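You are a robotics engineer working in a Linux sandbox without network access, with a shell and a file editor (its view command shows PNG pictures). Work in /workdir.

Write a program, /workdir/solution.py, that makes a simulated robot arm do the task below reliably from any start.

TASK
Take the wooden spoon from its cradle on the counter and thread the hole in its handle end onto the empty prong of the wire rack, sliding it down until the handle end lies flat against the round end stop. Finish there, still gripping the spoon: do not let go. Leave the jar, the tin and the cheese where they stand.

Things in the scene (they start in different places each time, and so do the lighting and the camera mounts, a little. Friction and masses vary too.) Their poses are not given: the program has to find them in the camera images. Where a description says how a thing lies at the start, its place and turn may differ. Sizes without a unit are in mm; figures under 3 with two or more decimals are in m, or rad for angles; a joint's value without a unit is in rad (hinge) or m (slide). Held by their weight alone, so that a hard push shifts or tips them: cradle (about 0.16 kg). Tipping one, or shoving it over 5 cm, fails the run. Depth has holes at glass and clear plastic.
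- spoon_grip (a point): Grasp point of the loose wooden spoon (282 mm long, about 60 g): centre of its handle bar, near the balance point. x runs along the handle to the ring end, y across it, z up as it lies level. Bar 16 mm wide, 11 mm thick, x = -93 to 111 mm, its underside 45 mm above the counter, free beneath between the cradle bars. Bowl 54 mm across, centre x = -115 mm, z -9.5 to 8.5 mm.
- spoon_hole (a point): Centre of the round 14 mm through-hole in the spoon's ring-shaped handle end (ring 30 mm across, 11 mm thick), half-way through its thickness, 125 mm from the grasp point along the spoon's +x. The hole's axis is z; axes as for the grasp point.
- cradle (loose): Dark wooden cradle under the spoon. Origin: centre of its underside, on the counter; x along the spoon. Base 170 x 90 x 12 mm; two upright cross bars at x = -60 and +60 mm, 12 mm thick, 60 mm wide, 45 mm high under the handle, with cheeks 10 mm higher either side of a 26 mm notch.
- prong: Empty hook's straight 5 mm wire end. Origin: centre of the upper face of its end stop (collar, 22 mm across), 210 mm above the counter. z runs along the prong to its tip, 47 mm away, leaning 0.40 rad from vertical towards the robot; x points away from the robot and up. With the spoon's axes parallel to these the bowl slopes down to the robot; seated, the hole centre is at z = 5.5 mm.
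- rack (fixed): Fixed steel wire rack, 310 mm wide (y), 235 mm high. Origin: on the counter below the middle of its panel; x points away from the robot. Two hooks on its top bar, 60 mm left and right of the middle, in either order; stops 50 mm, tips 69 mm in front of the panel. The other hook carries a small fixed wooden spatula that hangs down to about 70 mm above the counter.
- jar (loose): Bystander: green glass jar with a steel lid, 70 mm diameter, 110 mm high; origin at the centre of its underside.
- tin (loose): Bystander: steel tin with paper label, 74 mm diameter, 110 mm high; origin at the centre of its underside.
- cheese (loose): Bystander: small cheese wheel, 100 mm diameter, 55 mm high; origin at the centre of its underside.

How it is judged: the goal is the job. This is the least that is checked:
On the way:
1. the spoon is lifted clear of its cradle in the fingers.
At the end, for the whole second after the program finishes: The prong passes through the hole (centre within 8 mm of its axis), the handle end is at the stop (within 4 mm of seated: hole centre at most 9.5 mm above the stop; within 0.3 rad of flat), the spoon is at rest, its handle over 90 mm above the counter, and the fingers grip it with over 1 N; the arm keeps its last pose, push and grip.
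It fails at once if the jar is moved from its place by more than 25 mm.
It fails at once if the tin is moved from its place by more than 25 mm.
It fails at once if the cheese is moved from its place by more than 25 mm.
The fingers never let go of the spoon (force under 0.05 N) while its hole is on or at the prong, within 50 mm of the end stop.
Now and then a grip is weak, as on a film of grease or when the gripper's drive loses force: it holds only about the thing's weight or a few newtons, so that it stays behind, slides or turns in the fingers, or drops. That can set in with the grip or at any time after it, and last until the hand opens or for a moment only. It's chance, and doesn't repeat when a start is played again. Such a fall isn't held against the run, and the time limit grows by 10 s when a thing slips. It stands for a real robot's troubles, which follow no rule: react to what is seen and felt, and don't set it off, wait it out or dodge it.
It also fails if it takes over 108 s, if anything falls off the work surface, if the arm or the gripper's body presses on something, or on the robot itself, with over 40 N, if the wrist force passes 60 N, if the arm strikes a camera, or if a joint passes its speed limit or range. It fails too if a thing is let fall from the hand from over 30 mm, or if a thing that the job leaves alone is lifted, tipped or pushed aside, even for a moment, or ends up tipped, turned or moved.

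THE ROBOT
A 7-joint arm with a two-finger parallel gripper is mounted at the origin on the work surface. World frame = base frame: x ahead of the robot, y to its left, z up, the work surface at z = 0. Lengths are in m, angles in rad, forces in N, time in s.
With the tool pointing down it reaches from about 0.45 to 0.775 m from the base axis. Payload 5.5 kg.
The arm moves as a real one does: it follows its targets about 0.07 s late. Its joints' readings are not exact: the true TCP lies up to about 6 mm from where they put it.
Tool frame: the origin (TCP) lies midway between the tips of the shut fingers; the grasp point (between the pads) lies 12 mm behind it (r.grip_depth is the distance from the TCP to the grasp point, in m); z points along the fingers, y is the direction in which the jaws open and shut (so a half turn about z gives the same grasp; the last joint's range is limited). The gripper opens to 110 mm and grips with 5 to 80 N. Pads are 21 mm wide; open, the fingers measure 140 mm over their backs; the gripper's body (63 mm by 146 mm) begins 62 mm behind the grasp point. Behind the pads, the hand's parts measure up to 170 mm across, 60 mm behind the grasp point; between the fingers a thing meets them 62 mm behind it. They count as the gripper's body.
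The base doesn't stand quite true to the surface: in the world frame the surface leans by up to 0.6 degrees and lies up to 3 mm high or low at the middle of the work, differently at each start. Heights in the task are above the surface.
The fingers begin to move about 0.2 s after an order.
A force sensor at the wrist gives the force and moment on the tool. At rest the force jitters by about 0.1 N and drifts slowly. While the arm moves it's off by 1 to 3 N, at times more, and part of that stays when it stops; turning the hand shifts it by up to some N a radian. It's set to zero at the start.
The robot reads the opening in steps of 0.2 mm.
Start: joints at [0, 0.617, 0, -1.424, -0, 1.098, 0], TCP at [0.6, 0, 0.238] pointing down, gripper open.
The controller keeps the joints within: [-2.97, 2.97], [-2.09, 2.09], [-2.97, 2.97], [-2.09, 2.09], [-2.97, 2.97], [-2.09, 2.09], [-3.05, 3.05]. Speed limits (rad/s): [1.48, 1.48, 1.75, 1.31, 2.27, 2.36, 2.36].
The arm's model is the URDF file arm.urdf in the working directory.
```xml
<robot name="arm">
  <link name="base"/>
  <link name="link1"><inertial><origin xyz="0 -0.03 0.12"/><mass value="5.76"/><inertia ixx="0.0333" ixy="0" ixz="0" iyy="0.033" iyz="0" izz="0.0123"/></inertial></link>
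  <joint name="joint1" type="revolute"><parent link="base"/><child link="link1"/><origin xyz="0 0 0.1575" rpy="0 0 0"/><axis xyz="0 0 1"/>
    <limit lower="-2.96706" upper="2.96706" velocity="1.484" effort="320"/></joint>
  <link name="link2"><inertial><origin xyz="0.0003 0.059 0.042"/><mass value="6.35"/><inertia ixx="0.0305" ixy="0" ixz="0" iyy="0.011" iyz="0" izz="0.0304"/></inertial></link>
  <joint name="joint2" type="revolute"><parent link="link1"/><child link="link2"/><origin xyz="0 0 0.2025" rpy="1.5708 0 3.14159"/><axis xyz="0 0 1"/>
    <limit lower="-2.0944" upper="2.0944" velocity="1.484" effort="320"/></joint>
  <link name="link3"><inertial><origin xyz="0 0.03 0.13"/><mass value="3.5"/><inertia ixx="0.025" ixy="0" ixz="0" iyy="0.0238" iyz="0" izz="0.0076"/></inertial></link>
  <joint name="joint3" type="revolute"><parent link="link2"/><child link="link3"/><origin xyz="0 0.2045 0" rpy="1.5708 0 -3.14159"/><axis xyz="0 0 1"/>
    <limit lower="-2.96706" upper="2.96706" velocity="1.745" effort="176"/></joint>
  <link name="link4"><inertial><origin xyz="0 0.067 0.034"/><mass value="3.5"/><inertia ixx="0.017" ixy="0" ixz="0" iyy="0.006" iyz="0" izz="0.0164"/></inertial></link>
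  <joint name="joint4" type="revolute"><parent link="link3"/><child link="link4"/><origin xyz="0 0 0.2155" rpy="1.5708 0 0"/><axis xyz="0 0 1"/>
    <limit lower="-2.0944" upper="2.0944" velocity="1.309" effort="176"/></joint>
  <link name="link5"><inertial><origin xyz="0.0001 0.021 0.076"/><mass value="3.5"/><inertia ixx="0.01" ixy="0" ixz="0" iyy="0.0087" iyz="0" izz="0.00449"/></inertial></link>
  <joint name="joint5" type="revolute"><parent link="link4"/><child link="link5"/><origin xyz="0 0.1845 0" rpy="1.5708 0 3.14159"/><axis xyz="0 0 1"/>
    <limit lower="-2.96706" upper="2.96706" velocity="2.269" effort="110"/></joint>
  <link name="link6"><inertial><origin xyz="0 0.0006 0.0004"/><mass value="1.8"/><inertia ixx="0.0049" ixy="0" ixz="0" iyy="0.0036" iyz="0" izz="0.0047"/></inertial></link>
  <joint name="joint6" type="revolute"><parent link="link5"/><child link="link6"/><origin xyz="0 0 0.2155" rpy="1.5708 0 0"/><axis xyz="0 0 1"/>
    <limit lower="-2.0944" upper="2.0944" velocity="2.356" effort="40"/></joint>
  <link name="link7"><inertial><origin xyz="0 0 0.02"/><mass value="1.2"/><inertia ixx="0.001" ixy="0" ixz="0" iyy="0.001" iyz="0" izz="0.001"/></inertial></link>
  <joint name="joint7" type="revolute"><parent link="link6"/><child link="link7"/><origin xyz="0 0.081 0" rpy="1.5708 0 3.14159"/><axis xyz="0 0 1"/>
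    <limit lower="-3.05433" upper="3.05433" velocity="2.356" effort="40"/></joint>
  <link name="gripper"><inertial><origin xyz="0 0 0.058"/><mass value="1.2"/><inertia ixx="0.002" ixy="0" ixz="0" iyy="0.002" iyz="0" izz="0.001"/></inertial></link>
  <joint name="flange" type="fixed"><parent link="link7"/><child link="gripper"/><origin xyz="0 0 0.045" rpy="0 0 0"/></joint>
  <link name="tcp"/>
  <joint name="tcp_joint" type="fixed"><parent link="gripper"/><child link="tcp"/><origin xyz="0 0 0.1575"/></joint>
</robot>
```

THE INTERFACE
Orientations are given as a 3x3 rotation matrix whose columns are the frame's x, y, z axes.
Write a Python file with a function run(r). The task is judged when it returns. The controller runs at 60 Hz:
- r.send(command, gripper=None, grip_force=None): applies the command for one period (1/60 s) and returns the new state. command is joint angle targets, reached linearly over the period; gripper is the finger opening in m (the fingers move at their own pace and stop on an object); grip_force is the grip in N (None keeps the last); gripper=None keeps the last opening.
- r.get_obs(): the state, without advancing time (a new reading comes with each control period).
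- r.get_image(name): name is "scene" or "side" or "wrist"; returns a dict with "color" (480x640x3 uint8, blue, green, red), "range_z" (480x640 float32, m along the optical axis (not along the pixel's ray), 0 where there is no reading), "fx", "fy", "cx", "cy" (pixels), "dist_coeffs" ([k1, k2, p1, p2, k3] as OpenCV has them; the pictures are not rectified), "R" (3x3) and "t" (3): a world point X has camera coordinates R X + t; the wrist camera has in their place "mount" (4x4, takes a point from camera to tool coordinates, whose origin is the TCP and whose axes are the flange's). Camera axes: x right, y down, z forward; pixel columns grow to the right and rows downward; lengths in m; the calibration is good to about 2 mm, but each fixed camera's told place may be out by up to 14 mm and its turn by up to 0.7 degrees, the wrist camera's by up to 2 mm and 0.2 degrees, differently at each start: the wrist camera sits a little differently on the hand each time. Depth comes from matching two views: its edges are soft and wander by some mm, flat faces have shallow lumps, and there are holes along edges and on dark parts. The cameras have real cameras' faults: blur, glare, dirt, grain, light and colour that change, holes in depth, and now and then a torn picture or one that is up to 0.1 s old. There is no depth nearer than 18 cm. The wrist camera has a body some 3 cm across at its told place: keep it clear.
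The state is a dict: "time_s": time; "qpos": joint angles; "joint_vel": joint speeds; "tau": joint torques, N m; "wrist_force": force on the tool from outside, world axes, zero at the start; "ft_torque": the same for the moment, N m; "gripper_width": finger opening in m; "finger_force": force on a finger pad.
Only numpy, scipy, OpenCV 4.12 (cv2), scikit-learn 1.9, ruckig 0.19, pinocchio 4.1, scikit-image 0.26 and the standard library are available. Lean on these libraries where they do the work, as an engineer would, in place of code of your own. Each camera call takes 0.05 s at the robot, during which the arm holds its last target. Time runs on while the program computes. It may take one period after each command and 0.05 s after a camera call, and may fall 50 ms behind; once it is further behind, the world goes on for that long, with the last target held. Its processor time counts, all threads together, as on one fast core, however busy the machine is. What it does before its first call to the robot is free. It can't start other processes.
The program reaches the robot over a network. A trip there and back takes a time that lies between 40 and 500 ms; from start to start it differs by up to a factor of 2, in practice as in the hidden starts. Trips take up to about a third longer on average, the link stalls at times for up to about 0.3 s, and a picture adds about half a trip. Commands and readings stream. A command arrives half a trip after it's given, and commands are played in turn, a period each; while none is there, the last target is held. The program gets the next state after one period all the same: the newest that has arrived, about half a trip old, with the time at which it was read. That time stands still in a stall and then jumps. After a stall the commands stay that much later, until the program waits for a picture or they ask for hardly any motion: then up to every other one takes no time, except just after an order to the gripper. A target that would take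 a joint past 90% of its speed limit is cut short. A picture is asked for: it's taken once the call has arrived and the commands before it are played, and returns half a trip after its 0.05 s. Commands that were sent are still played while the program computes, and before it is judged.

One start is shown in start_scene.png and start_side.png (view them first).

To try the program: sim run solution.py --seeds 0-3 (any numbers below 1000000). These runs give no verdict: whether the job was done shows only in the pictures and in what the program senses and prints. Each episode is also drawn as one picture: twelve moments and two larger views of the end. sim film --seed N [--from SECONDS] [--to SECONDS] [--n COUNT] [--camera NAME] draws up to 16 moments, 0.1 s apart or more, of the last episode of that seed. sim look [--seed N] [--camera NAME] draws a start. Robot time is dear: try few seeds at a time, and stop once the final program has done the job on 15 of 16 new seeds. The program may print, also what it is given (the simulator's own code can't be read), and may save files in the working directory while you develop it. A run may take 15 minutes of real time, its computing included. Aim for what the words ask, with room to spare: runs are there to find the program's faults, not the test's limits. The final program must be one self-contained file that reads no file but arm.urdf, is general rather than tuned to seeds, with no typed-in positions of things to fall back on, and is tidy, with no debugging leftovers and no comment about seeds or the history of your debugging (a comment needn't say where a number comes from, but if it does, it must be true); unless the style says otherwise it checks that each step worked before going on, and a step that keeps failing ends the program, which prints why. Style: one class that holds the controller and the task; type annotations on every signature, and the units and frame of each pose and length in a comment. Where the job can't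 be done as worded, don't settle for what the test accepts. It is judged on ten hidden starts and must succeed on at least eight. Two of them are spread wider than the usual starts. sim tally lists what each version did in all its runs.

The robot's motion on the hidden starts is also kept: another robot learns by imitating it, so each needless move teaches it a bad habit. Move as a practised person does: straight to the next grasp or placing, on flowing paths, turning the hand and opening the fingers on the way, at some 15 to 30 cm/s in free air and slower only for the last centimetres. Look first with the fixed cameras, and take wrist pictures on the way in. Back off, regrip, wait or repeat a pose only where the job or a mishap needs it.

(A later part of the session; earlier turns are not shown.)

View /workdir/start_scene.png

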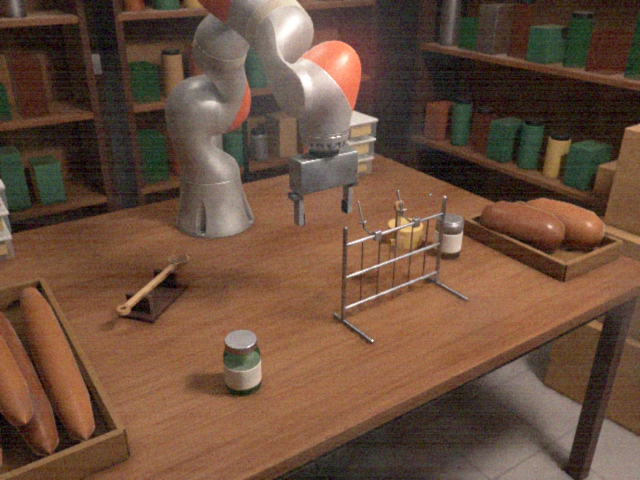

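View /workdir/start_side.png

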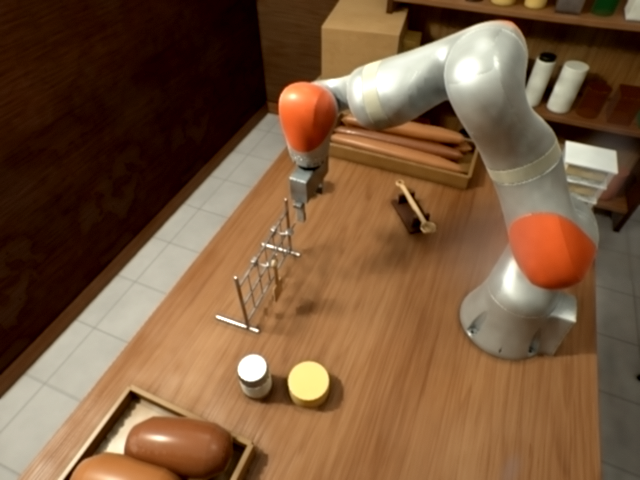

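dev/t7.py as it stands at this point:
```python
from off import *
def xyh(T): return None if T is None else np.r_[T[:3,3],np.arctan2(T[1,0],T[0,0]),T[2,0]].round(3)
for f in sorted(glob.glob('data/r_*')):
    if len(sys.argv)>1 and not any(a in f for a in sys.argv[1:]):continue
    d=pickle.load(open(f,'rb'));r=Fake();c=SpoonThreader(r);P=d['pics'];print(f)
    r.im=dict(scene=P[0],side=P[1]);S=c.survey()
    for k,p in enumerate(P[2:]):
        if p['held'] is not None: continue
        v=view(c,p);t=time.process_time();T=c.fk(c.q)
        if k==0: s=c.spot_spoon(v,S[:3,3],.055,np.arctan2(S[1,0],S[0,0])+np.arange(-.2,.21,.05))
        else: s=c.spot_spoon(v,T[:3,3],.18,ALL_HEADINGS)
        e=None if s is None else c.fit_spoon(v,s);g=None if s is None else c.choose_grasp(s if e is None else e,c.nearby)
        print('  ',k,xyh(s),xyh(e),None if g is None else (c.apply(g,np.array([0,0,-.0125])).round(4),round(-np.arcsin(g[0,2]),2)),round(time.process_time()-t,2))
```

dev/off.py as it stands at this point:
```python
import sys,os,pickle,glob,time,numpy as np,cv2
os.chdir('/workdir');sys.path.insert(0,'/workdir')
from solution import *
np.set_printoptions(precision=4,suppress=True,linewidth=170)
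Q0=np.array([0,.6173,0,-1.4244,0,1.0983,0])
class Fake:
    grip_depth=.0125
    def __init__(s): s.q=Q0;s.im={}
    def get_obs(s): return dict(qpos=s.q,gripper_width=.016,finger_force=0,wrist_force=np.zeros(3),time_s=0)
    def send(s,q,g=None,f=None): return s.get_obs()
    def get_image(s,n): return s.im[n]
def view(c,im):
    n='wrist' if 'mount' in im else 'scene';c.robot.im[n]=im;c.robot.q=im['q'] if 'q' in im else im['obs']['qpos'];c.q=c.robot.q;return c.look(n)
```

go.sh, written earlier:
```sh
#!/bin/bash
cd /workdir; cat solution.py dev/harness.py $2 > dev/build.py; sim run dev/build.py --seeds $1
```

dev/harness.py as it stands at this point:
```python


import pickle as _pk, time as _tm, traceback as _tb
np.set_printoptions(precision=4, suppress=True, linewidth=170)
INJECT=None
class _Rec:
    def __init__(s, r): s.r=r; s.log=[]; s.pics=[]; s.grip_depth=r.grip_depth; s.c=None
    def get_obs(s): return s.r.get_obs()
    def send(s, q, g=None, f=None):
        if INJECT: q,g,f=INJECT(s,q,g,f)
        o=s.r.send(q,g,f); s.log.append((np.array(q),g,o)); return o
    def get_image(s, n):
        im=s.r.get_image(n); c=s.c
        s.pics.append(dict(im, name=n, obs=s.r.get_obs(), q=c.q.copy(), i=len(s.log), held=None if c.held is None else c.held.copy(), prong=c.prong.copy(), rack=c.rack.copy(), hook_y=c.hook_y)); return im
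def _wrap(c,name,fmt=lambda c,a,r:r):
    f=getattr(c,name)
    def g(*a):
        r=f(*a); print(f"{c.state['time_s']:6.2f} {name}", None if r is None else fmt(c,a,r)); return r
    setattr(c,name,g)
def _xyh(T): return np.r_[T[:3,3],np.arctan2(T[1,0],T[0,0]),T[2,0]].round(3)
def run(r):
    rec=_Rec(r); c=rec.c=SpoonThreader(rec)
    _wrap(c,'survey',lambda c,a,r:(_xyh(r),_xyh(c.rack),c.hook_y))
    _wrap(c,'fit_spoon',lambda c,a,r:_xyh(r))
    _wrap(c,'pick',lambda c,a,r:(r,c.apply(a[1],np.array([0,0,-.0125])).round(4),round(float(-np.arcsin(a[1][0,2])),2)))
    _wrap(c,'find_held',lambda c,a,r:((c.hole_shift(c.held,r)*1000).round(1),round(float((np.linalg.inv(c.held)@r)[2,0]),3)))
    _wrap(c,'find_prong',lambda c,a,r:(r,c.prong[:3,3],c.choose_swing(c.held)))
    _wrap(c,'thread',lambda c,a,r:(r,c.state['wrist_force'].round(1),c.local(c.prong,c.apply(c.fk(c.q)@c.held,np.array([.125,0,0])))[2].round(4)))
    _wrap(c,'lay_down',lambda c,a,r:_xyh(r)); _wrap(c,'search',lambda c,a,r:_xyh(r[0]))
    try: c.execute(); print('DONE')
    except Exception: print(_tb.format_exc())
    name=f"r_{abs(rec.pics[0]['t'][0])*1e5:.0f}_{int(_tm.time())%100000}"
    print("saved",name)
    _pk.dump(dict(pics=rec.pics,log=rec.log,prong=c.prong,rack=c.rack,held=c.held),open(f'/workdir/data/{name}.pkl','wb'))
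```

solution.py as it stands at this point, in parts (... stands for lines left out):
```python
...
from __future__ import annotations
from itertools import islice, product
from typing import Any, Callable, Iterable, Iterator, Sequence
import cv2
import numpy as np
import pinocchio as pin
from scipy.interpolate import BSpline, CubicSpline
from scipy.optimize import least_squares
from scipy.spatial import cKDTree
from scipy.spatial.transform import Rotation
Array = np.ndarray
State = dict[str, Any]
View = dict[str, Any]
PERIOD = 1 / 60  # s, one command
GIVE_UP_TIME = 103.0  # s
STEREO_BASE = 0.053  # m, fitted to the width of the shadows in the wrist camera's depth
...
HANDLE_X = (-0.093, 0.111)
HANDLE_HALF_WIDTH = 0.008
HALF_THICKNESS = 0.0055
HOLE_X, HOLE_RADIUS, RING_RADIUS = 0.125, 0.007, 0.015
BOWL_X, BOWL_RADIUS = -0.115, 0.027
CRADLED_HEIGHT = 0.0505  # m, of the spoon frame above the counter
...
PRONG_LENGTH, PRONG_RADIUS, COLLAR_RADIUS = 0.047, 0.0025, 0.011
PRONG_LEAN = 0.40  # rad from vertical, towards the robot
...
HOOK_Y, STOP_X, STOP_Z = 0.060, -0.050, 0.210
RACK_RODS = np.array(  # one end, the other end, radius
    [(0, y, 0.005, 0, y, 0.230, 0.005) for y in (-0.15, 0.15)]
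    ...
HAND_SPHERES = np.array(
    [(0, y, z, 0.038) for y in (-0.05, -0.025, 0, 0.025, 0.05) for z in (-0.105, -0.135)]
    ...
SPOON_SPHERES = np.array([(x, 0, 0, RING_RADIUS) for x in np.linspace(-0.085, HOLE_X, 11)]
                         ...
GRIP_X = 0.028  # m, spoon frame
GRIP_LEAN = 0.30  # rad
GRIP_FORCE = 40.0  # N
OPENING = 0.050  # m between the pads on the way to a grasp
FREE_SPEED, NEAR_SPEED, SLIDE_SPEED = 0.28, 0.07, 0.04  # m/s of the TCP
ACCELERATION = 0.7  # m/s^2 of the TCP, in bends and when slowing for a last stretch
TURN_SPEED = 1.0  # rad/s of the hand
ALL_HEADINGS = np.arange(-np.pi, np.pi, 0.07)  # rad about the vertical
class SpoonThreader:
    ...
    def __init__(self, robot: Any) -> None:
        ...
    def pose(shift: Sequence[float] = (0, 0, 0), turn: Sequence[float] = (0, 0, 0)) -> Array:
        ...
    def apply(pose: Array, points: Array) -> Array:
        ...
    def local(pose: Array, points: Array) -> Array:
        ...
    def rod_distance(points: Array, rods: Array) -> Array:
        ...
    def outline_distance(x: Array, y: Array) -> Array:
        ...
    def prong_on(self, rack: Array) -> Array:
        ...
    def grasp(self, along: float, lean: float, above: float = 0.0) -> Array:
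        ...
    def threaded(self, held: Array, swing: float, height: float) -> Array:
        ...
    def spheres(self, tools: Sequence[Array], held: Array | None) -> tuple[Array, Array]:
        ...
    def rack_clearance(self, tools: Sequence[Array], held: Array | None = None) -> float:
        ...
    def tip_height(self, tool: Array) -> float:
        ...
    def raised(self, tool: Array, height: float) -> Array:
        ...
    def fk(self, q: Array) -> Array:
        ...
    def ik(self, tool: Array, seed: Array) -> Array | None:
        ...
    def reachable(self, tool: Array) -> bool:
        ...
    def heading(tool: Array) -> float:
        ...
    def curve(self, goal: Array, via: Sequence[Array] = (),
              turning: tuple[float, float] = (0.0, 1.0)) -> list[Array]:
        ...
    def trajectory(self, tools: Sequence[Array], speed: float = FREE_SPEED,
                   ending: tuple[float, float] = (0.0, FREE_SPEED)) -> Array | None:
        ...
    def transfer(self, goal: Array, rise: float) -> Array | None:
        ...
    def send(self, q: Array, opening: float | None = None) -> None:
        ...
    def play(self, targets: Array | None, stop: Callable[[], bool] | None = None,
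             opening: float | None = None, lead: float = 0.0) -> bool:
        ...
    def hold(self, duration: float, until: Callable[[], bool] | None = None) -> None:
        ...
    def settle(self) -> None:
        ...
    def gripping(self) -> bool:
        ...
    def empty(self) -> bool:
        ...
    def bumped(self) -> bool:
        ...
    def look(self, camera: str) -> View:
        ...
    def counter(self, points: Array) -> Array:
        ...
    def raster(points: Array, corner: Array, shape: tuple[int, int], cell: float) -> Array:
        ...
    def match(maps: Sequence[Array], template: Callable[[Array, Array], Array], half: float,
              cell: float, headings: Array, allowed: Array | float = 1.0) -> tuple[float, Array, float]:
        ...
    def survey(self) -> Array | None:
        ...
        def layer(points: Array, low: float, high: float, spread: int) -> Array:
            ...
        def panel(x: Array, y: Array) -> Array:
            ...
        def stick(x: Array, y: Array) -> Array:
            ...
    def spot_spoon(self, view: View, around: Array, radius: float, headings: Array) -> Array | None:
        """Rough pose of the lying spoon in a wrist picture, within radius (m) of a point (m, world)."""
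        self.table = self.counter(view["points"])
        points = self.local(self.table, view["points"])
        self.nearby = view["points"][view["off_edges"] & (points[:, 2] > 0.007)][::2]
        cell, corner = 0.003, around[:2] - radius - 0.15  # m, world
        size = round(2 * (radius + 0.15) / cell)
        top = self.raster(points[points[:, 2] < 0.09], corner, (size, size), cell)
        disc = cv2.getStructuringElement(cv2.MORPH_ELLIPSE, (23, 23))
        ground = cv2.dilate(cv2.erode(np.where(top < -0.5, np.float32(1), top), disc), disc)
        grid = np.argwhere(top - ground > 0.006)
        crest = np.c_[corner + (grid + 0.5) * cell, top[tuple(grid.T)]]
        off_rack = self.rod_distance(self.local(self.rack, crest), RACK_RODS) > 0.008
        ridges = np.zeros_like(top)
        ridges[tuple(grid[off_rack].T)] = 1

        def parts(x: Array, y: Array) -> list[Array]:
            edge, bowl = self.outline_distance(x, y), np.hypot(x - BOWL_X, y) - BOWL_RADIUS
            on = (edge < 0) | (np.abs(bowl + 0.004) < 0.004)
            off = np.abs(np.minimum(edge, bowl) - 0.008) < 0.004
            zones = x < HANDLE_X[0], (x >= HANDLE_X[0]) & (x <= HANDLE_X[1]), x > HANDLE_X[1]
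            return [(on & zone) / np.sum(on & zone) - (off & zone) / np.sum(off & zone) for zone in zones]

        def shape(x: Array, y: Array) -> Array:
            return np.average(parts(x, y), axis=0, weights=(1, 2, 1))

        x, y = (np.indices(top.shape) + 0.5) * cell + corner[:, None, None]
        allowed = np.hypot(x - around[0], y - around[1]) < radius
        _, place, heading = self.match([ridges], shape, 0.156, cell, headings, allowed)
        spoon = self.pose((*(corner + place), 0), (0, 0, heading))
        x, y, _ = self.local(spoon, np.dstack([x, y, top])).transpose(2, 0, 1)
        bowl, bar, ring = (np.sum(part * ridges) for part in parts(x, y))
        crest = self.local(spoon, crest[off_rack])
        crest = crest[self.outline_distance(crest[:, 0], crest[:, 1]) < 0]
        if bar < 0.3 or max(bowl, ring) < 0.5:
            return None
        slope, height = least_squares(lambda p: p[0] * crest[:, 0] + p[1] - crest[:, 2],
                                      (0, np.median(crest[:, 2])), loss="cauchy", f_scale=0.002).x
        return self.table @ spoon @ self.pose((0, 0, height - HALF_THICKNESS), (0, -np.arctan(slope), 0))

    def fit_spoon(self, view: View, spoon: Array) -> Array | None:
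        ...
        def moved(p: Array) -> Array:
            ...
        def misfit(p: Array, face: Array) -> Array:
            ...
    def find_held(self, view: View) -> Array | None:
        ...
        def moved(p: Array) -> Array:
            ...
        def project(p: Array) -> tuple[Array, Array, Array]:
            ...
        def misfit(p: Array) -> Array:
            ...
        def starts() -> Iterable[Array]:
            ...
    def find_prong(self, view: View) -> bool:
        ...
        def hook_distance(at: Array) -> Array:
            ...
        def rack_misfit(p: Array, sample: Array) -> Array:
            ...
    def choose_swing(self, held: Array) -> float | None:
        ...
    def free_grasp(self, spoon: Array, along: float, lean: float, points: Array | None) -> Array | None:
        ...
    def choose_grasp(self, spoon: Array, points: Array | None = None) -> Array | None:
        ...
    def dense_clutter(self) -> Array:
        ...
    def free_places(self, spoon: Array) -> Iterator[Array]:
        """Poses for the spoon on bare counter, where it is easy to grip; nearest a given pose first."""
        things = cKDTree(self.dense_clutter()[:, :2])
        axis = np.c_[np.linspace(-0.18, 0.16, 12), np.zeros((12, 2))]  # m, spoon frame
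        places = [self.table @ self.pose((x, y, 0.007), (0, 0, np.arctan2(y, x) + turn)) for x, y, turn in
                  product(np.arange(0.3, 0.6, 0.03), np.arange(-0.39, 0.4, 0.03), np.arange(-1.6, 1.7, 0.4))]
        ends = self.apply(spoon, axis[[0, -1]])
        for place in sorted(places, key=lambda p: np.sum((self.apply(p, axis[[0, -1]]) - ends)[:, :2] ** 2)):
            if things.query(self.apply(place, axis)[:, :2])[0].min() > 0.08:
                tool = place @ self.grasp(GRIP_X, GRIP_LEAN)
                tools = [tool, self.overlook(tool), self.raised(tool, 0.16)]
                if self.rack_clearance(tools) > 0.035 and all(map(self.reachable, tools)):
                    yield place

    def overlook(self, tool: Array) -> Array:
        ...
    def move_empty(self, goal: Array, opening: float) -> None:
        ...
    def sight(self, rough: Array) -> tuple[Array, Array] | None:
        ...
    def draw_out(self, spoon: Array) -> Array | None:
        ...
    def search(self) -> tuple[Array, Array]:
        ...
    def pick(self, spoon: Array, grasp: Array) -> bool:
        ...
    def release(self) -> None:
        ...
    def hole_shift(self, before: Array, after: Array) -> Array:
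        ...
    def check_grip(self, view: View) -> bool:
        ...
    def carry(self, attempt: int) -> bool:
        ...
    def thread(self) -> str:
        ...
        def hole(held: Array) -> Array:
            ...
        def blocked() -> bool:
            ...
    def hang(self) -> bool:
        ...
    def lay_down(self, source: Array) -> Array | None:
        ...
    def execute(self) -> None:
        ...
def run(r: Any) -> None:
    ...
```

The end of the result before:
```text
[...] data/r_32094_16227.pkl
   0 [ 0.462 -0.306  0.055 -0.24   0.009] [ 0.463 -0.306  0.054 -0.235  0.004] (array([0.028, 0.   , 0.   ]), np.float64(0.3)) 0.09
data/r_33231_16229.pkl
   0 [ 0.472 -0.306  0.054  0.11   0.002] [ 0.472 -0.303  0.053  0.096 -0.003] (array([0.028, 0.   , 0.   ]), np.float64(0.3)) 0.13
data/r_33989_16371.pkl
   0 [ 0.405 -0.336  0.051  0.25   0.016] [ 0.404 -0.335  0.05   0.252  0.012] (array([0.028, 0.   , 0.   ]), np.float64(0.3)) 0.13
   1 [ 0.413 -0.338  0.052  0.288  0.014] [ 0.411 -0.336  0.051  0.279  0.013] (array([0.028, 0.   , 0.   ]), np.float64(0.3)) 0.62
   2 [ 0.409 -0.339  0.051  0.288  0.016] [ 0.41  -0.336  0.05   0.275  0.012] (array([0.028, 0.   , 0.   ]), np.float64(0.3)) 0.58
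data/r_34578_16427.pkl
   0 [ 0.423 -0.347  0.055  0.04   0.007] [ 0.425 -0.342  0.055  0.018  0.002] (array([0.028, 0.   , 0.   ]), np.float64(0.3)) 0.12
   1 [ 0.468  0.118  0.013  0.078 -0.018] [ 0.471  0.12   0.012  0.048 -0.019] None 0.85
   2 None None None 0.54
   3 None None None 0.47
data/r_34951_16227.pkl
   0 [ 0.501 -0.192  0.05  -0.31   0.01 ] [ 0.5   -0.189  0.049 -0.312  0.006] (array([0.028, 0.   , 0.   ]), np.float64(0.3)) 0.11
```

```bash
cd /workdir; python - <<'E'
s=open('solution.py').read()
def rep(a,b):
    global s
    assert s.count(a)==1,a
    s=s.replace(a,b)
rep('''            on = (edge < 0) | (np.abs(bowl + 0.004) < 0.004)
''','''            on = (edge < 0) | (np.abs(bowl + 0.007) < 0.005)
''')
rep('''            return [(on & zone) / np.sum(on & zone) - (off & zone) / np.sum(off & zone) for zone in zones]
''','''            weights = [(on & zone) / np.sum(on & zone) - (off & zone) / np.sum(off & zone) for zone in zones]
            hole = np.hypot(x - HOLE_X, y) < 0.004
            weights[2] -= 0.4 * hole / hole.sum()
            return weights
''')
rep("        if bar < 0.3 or","        print('#',bowl,bar,ring)\n        if bar < 0.3 or")
open('solution.py','w').write(s)
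E
cd dev; OMP_NUM_THREADS=1 python t7.py 16259 16399 16371 16427 16230; sed -i "/print('#'/d" ../solution.py
```

```text
data/r_29242_16259.pkl
# 0.0 0.4657564510427713 1.0
   0 [ 0.477 -0.335  0.057 -0.8    0.007] [ 0.48  -0.334  0.056 -0.804  0.003] (array([0.028, 0.   , 0.   ]), np.float64(0.3)) 0.12
# 0.0 0.509789584856609 0.9833333333333333
   4 [ 0.505  0.119  0.013  1.408 -0.013] [ 0.509  0.12   0.012  1.433 -0.017] (array([0.028 , 0.    , 0.0105]), np.float64(0.3)) 0.44
data/r_30148_16399.pkl
# 0.0 0.5776133990848105 0.9841269841269841
   0 [ 0.54  -0.11   0.054  0.11   0.005] [ 0.539 -0.109  0.053  0.111  0.002] (array([0.028, 0.   , 0.   ]), np.float64(0.2)) 0.11
# 0.9333333333333333 0.8356545961002786 0.0
   1 [ 0.551  0.057  0.011  0.358 -0.006] None None 0.77
# 0.9481481481481482 0.5069637883008358 0.0
   2 [ 0.551  0.055  0.011  0.358 -0.013] None None 0.69
data/r_31762_16230.pkl
# 0.0 0.44373989275683035 0.9463797814207651
   0 [ 0.519 -0.234  0.05   0.02   0.021] [ 0.521 -0.23   0.05  -0.024  0.016] (array([0.028, 0.   , 0.   ]), np.float64(0.3)) 0.13
data/r_33989_16371.pkl
# 0.0 0.4546629840747488 0.9583333333333335
   0 [ 0.405 -0.336  0.051  0.25   0.016] [ 0.404 -0.335  0.05   0.252  0.012] (array([0.028, 0.   , 0.   ]), np.float64(0.3)) 0.13
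# 0.7664233576642334 0.7732527472527473 0.8333333333333333
   1 [ 0.413 -0.338  0.052  0.288  0.014] [ 0.411 -0.336  0.051  0.279  0.013] (array([0.028, 0.   , 0.   ]), np.float64(0.3)) 0.6
# 0.0 0.4763150183150184 0.9111111111111112
   2 [ 0.409 -0.339  0.051  0.288  0.016] [ 0.41  -0.336  0.05   0.275  0.012] (array([0.028, 0.   , 0.   ]), np.float64(0.3)) 0.63
data/r_34578_16427.pkl
# 0.0 0.4947045013625624 0.9334379905808478
   0 [ 0.426 -0.347  0.055  0.04   0.006] [ 0.425 -0.342  0.055  0.017  0.001] (array([0.028, 0.   , 0.   ]), np.float64(0.3)) 0.14
# 0.7890087802813921 0.9352798796310431 0.6983704689058863
   1 [ 0.471  0.118  0.013  0.078 -0.017] [ 0.471  0.12   0.012  0.049 -0.019] None 0.93
# 0.11522805552656298 0.194789886249779 0.375
   2 None None None 0.56
# 0.0 0.6385856281570801 0.49230769230769234
   3 None None None 0.52
```

```bash
cd /workdir; sed -i 's/if bar < 0.3 or max(bowl, ring) < 0.5:/if bar < 0.2 or max(bowl, ring) < 0.55:/' solution.py
sed -i "s/_wrap(c,'lay_down'/_wrap(c,'draw_out',lambda c,a,r:(_xyh(a[0]),_xyh(r))); _wrap(c,'lay_down'/" dev/harness.py
dev/go.sh 8 dev/inj_b.py; dev/go.sh 9 dev/inj_c.py
```

```text
seed 8: ran (23.26 s, 1.18 s of it while the program computed)
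  peaks (forces smoothed over 0.04 s; joint_speed as a share of its limit): {'wrist_N': 5.47, 'joint_speed': 0.63}
  printed:
      0.99 survey (array([ 0.531, -0.123,  0.05 ,  0.11 ,  0.   ]), array([ 0.699,  0.129,  0.   , -0.12 , -0.   ]), 0.06)
      3.67 fit_spoon [ 0.539 -0.109  0.053  0.112  0.002]
      5.70 pick (True, array([0.028, 0.   , 0.   ]), 0.2)
    INJECT open
    The spoon fell.
      8.20 lay_down None
     12.49 fit_spoon [ 0.53   0.02   0.01   0.033 -0.015]
     12.49 search [ 0.53   0.02   0.01   0.033 -0.015]
     14.44 pick (True, array([0.02 , 0.   , 0.009]), -0.0)
     17.93 find_held (array([-0.3,  0.5, -0.3]), 0.017)
     17.93 find_prong (True, array([0.6604, 0.2098, 0.2134]), 0.0)
     21.73 find_held (array([-0.5, -0.1, -0.1]), 0.018)
     21.73 thread ('seated', array([-1.4, -0.1,  0.5]), np.float64(0.0045))
    DONE
    saved r_30148_16662
seed 8 drawn, picture: /workdir/pics/film_19_8.png
1 run
seed 9: ran (32.49 s, 1.13 s of it while the program computed)
  peaks (forces smoothed over 0.04 s; joint_speed as a share of its limit): {'wrist_N': 3.05, 'joint_speed': 0.62}
  printed:
      1.29 survey (array([ 0.411, -0.333,  0.05 ,  0.04 ,  0.   ]), array([ 0.603,  0.111,  0.   , -0.16 , -0.   ]), -0.06)
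      4.60 fit_spoon [ 0.425 -0.342  0.055  0.019  0.001]
      6.62 pick (True, array([0.028, 0.   , 0.   ]), 0.3)
    INJECT open
    The spoon fell.
      9.98 lay_down None
    The spoon lies awkwardly; drawing it out first.
     15.68 pick (True, array([-0.045,  0.   ,  0.007]), -0.0)
     18.27 draw_out (array([ 0.451,  0.168,  0.013, -0.062, -0.015]), array([0.42 , 0.27 , 0.011, 0.571, 0.001]))
     20.81 fit_spoon [ 0.418  0.268  0.009  0.57  -0.016]
     20.81 search [ 0.418  0.268  0.009  0.57  -0.016]
     22.84 pick (True, array([0.028, 0.   , 0.012]), 0.3)
     25.82 find_held (array([-1. , -1.2, -0.5]), 0.014)
     25.82 find_prong (True, array([0.5513, 0.0588, 0.2132]), 0.0)
     30.91 find_held (array([-0.8, -0. ,  1.4]), 0.039)
     30.91 thread ('seated', array([-1.7, -0. ,  1.3]), np.float64(0.003))
    DONE
    saved r_34578_16700
seed 9 drawn, picture: /workdir/pics/film_20_9.png
1 run
```

```bash
cd /workdir; sim film --seed 9 --from 12 --to 26 --n 16 --camera side
```

```text
picture: /workdir/pics/part_0_9.png
```

View /workdir/pics/part_0_9.png

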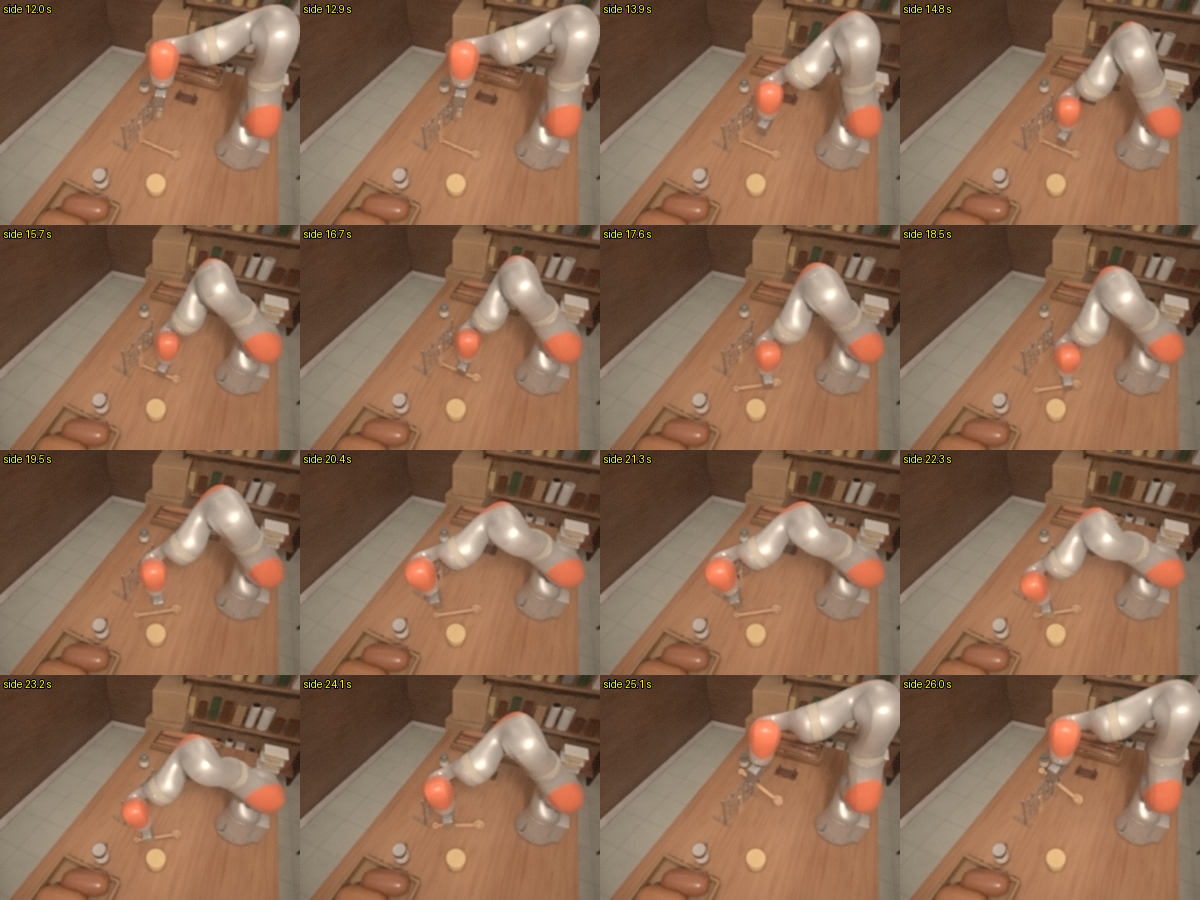

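```bash
cd /workdir; python - <<'E'
s=open('solution.py').read()
def rep(a,b):
    global s
    assert s.count(a)==1,a
    s=s.replace(a,b)
rep('''        things = cKDTree(self.dense_clutter()[:, :2])
''','''        clutter = self.dense_clutter()
        footprints, things = cKDTree(clutter[:, :2]), cKDTree(clutter)
''')
rep('''            if things.query(self.apply(place, axis)[:, :2])[0].min() > 0.08:
''','''            if footprints.query(self.apply(place, axis)[:, :2])[0].min() > 0.075:
''')
rep('''                if self.rack_clearance(tools) > 0.035 and all(map(self.reachable, tools)):
''','''                centres, radii = self.spheres(tools[:1], None)
                gap = min(self.rack_clearance(tools), np.min(things.query(centres)[0] - radii))
                if gap > 0.035 and all(map(self.reachable, tools)):
''')
open('solution.py','w').write(s)
E
cat > dev/t8.py <<'E'
from off import *
rng=np.random.default_rng(0)
mount=pickle.load(open(glob.glob('data/r_*')[0],'rb'))['pics'][2]['mount']
class K(Fake):
    w=.11
    def __init__(s): super().__init__();s.L=[]
    def get_obs(s): return dict(qpos=s.q,gripper_width=s.w,finger_force=40,wrist_force=np.zeros(3),time_s=0)
    def send(s,q,g=None,f=None):
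        s.q=q;s.L.append(q)
        if g is not None:s.w=max(g,.016)
        return s.get_obs()
res=[]
for k in range(400):
    r=K();c=SpoonThreader(r);c.mount=mount
    ra=(rng.uniform(.55,.76),rng.uniform(-.08,.28),rng.uniform(-.4,.4));sp=(rng.uniform(.36,.6),rng.uniform(-.4,-.1),rng.uniform(-1.1,.9))
    c.rack=c.pose((*ra[:2],0),(0,0,ra[2]));c.hook_y=rng.choice([-.06,.06]);c.prong=c.prong_on(c.rack);S=c.pose((*sp[:2],.0505),(0,0,sp[2]))
    if c.rack_clearance([c.fk(Q0)])<.0: continue
    P=c.local(c.rack,c.apply(S,np.c_[np.linspace(-.14,.14,15),np.zeros((15,2))]))
    if np.any((P[:,1]>-.15-.07)&(P[:,0]>-.13)): continue
    try:
        st='grasp';g=c.choose_grasp(S);assert g is not None
        st='move';c.move_empty(c.overlook(S@g),.05);n0=len(r.L);st='pick';assert c.pick(S,g);n1=len(r.L)
        gap0=c.rack_clearance([c.fk(q) for q in r.L[30::3]])
        st='carry';assert c.carry(0);n2=len(r.L);gap1=c.rack_clearance([c.fk(q) for q in r.L[n1::3]],c.held)
        st='thread';c.thread()
        V=np.abs(np.diff(r.L,axis=0))*60/c.model.velocityLimit
        res.append((n0/60,(n2-n1)/60,gap0,gap1,V.max(),c.choose_swing(c.held),-np.arcsin(g[0,2])))
    except (AssertionError,RuntimeError) as e: print(st,np.round(ra,2),c.hook_y,np.round(sp,2),e)
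res=np.array(res);print(len(res));print(np.percentile(res,[0,2,10,50,90,98,100],axis=0))
E
cd dev; OMP_NUM_THREADS=1 python t8.py
```

```text
grasp [ 0.55  0.03 -0.08] -0.06 [ 0.59 -0.38  0.46] 
grasp [ 0.57  0.12 -0.1 ] -0.06 [ 0.51 -0.39 -0.77] 
grasp [0.58 0.01 0.12] 0.06 [ 0.54 -0.38 -0.56] 
301
[[ 1.1333  1.85   -0.003   0.0007  0.3218 -0.2     0.1   ]
 [ 1.3     2.0833  0.0159  0.0354  0.3621  0.      0.2   ]
 [ 1.5167  2.3     0.0246  0.0409  0.3982  0.      0.3   ]
 [ 1.9667  2.7333  0.0593  0.0702  0.5116  0.      0.3   ]
 [ 2.35    3.25    0.1452  0.0912  0.6014  0.      0.3   ]
 [ 2.5167  3.5833  0.1751  0.096   0.613   0.      0.37  ]
 [ 2.9333  3.7833  0.2069  0.0999  0.6476  0.      0.44  ]]
```

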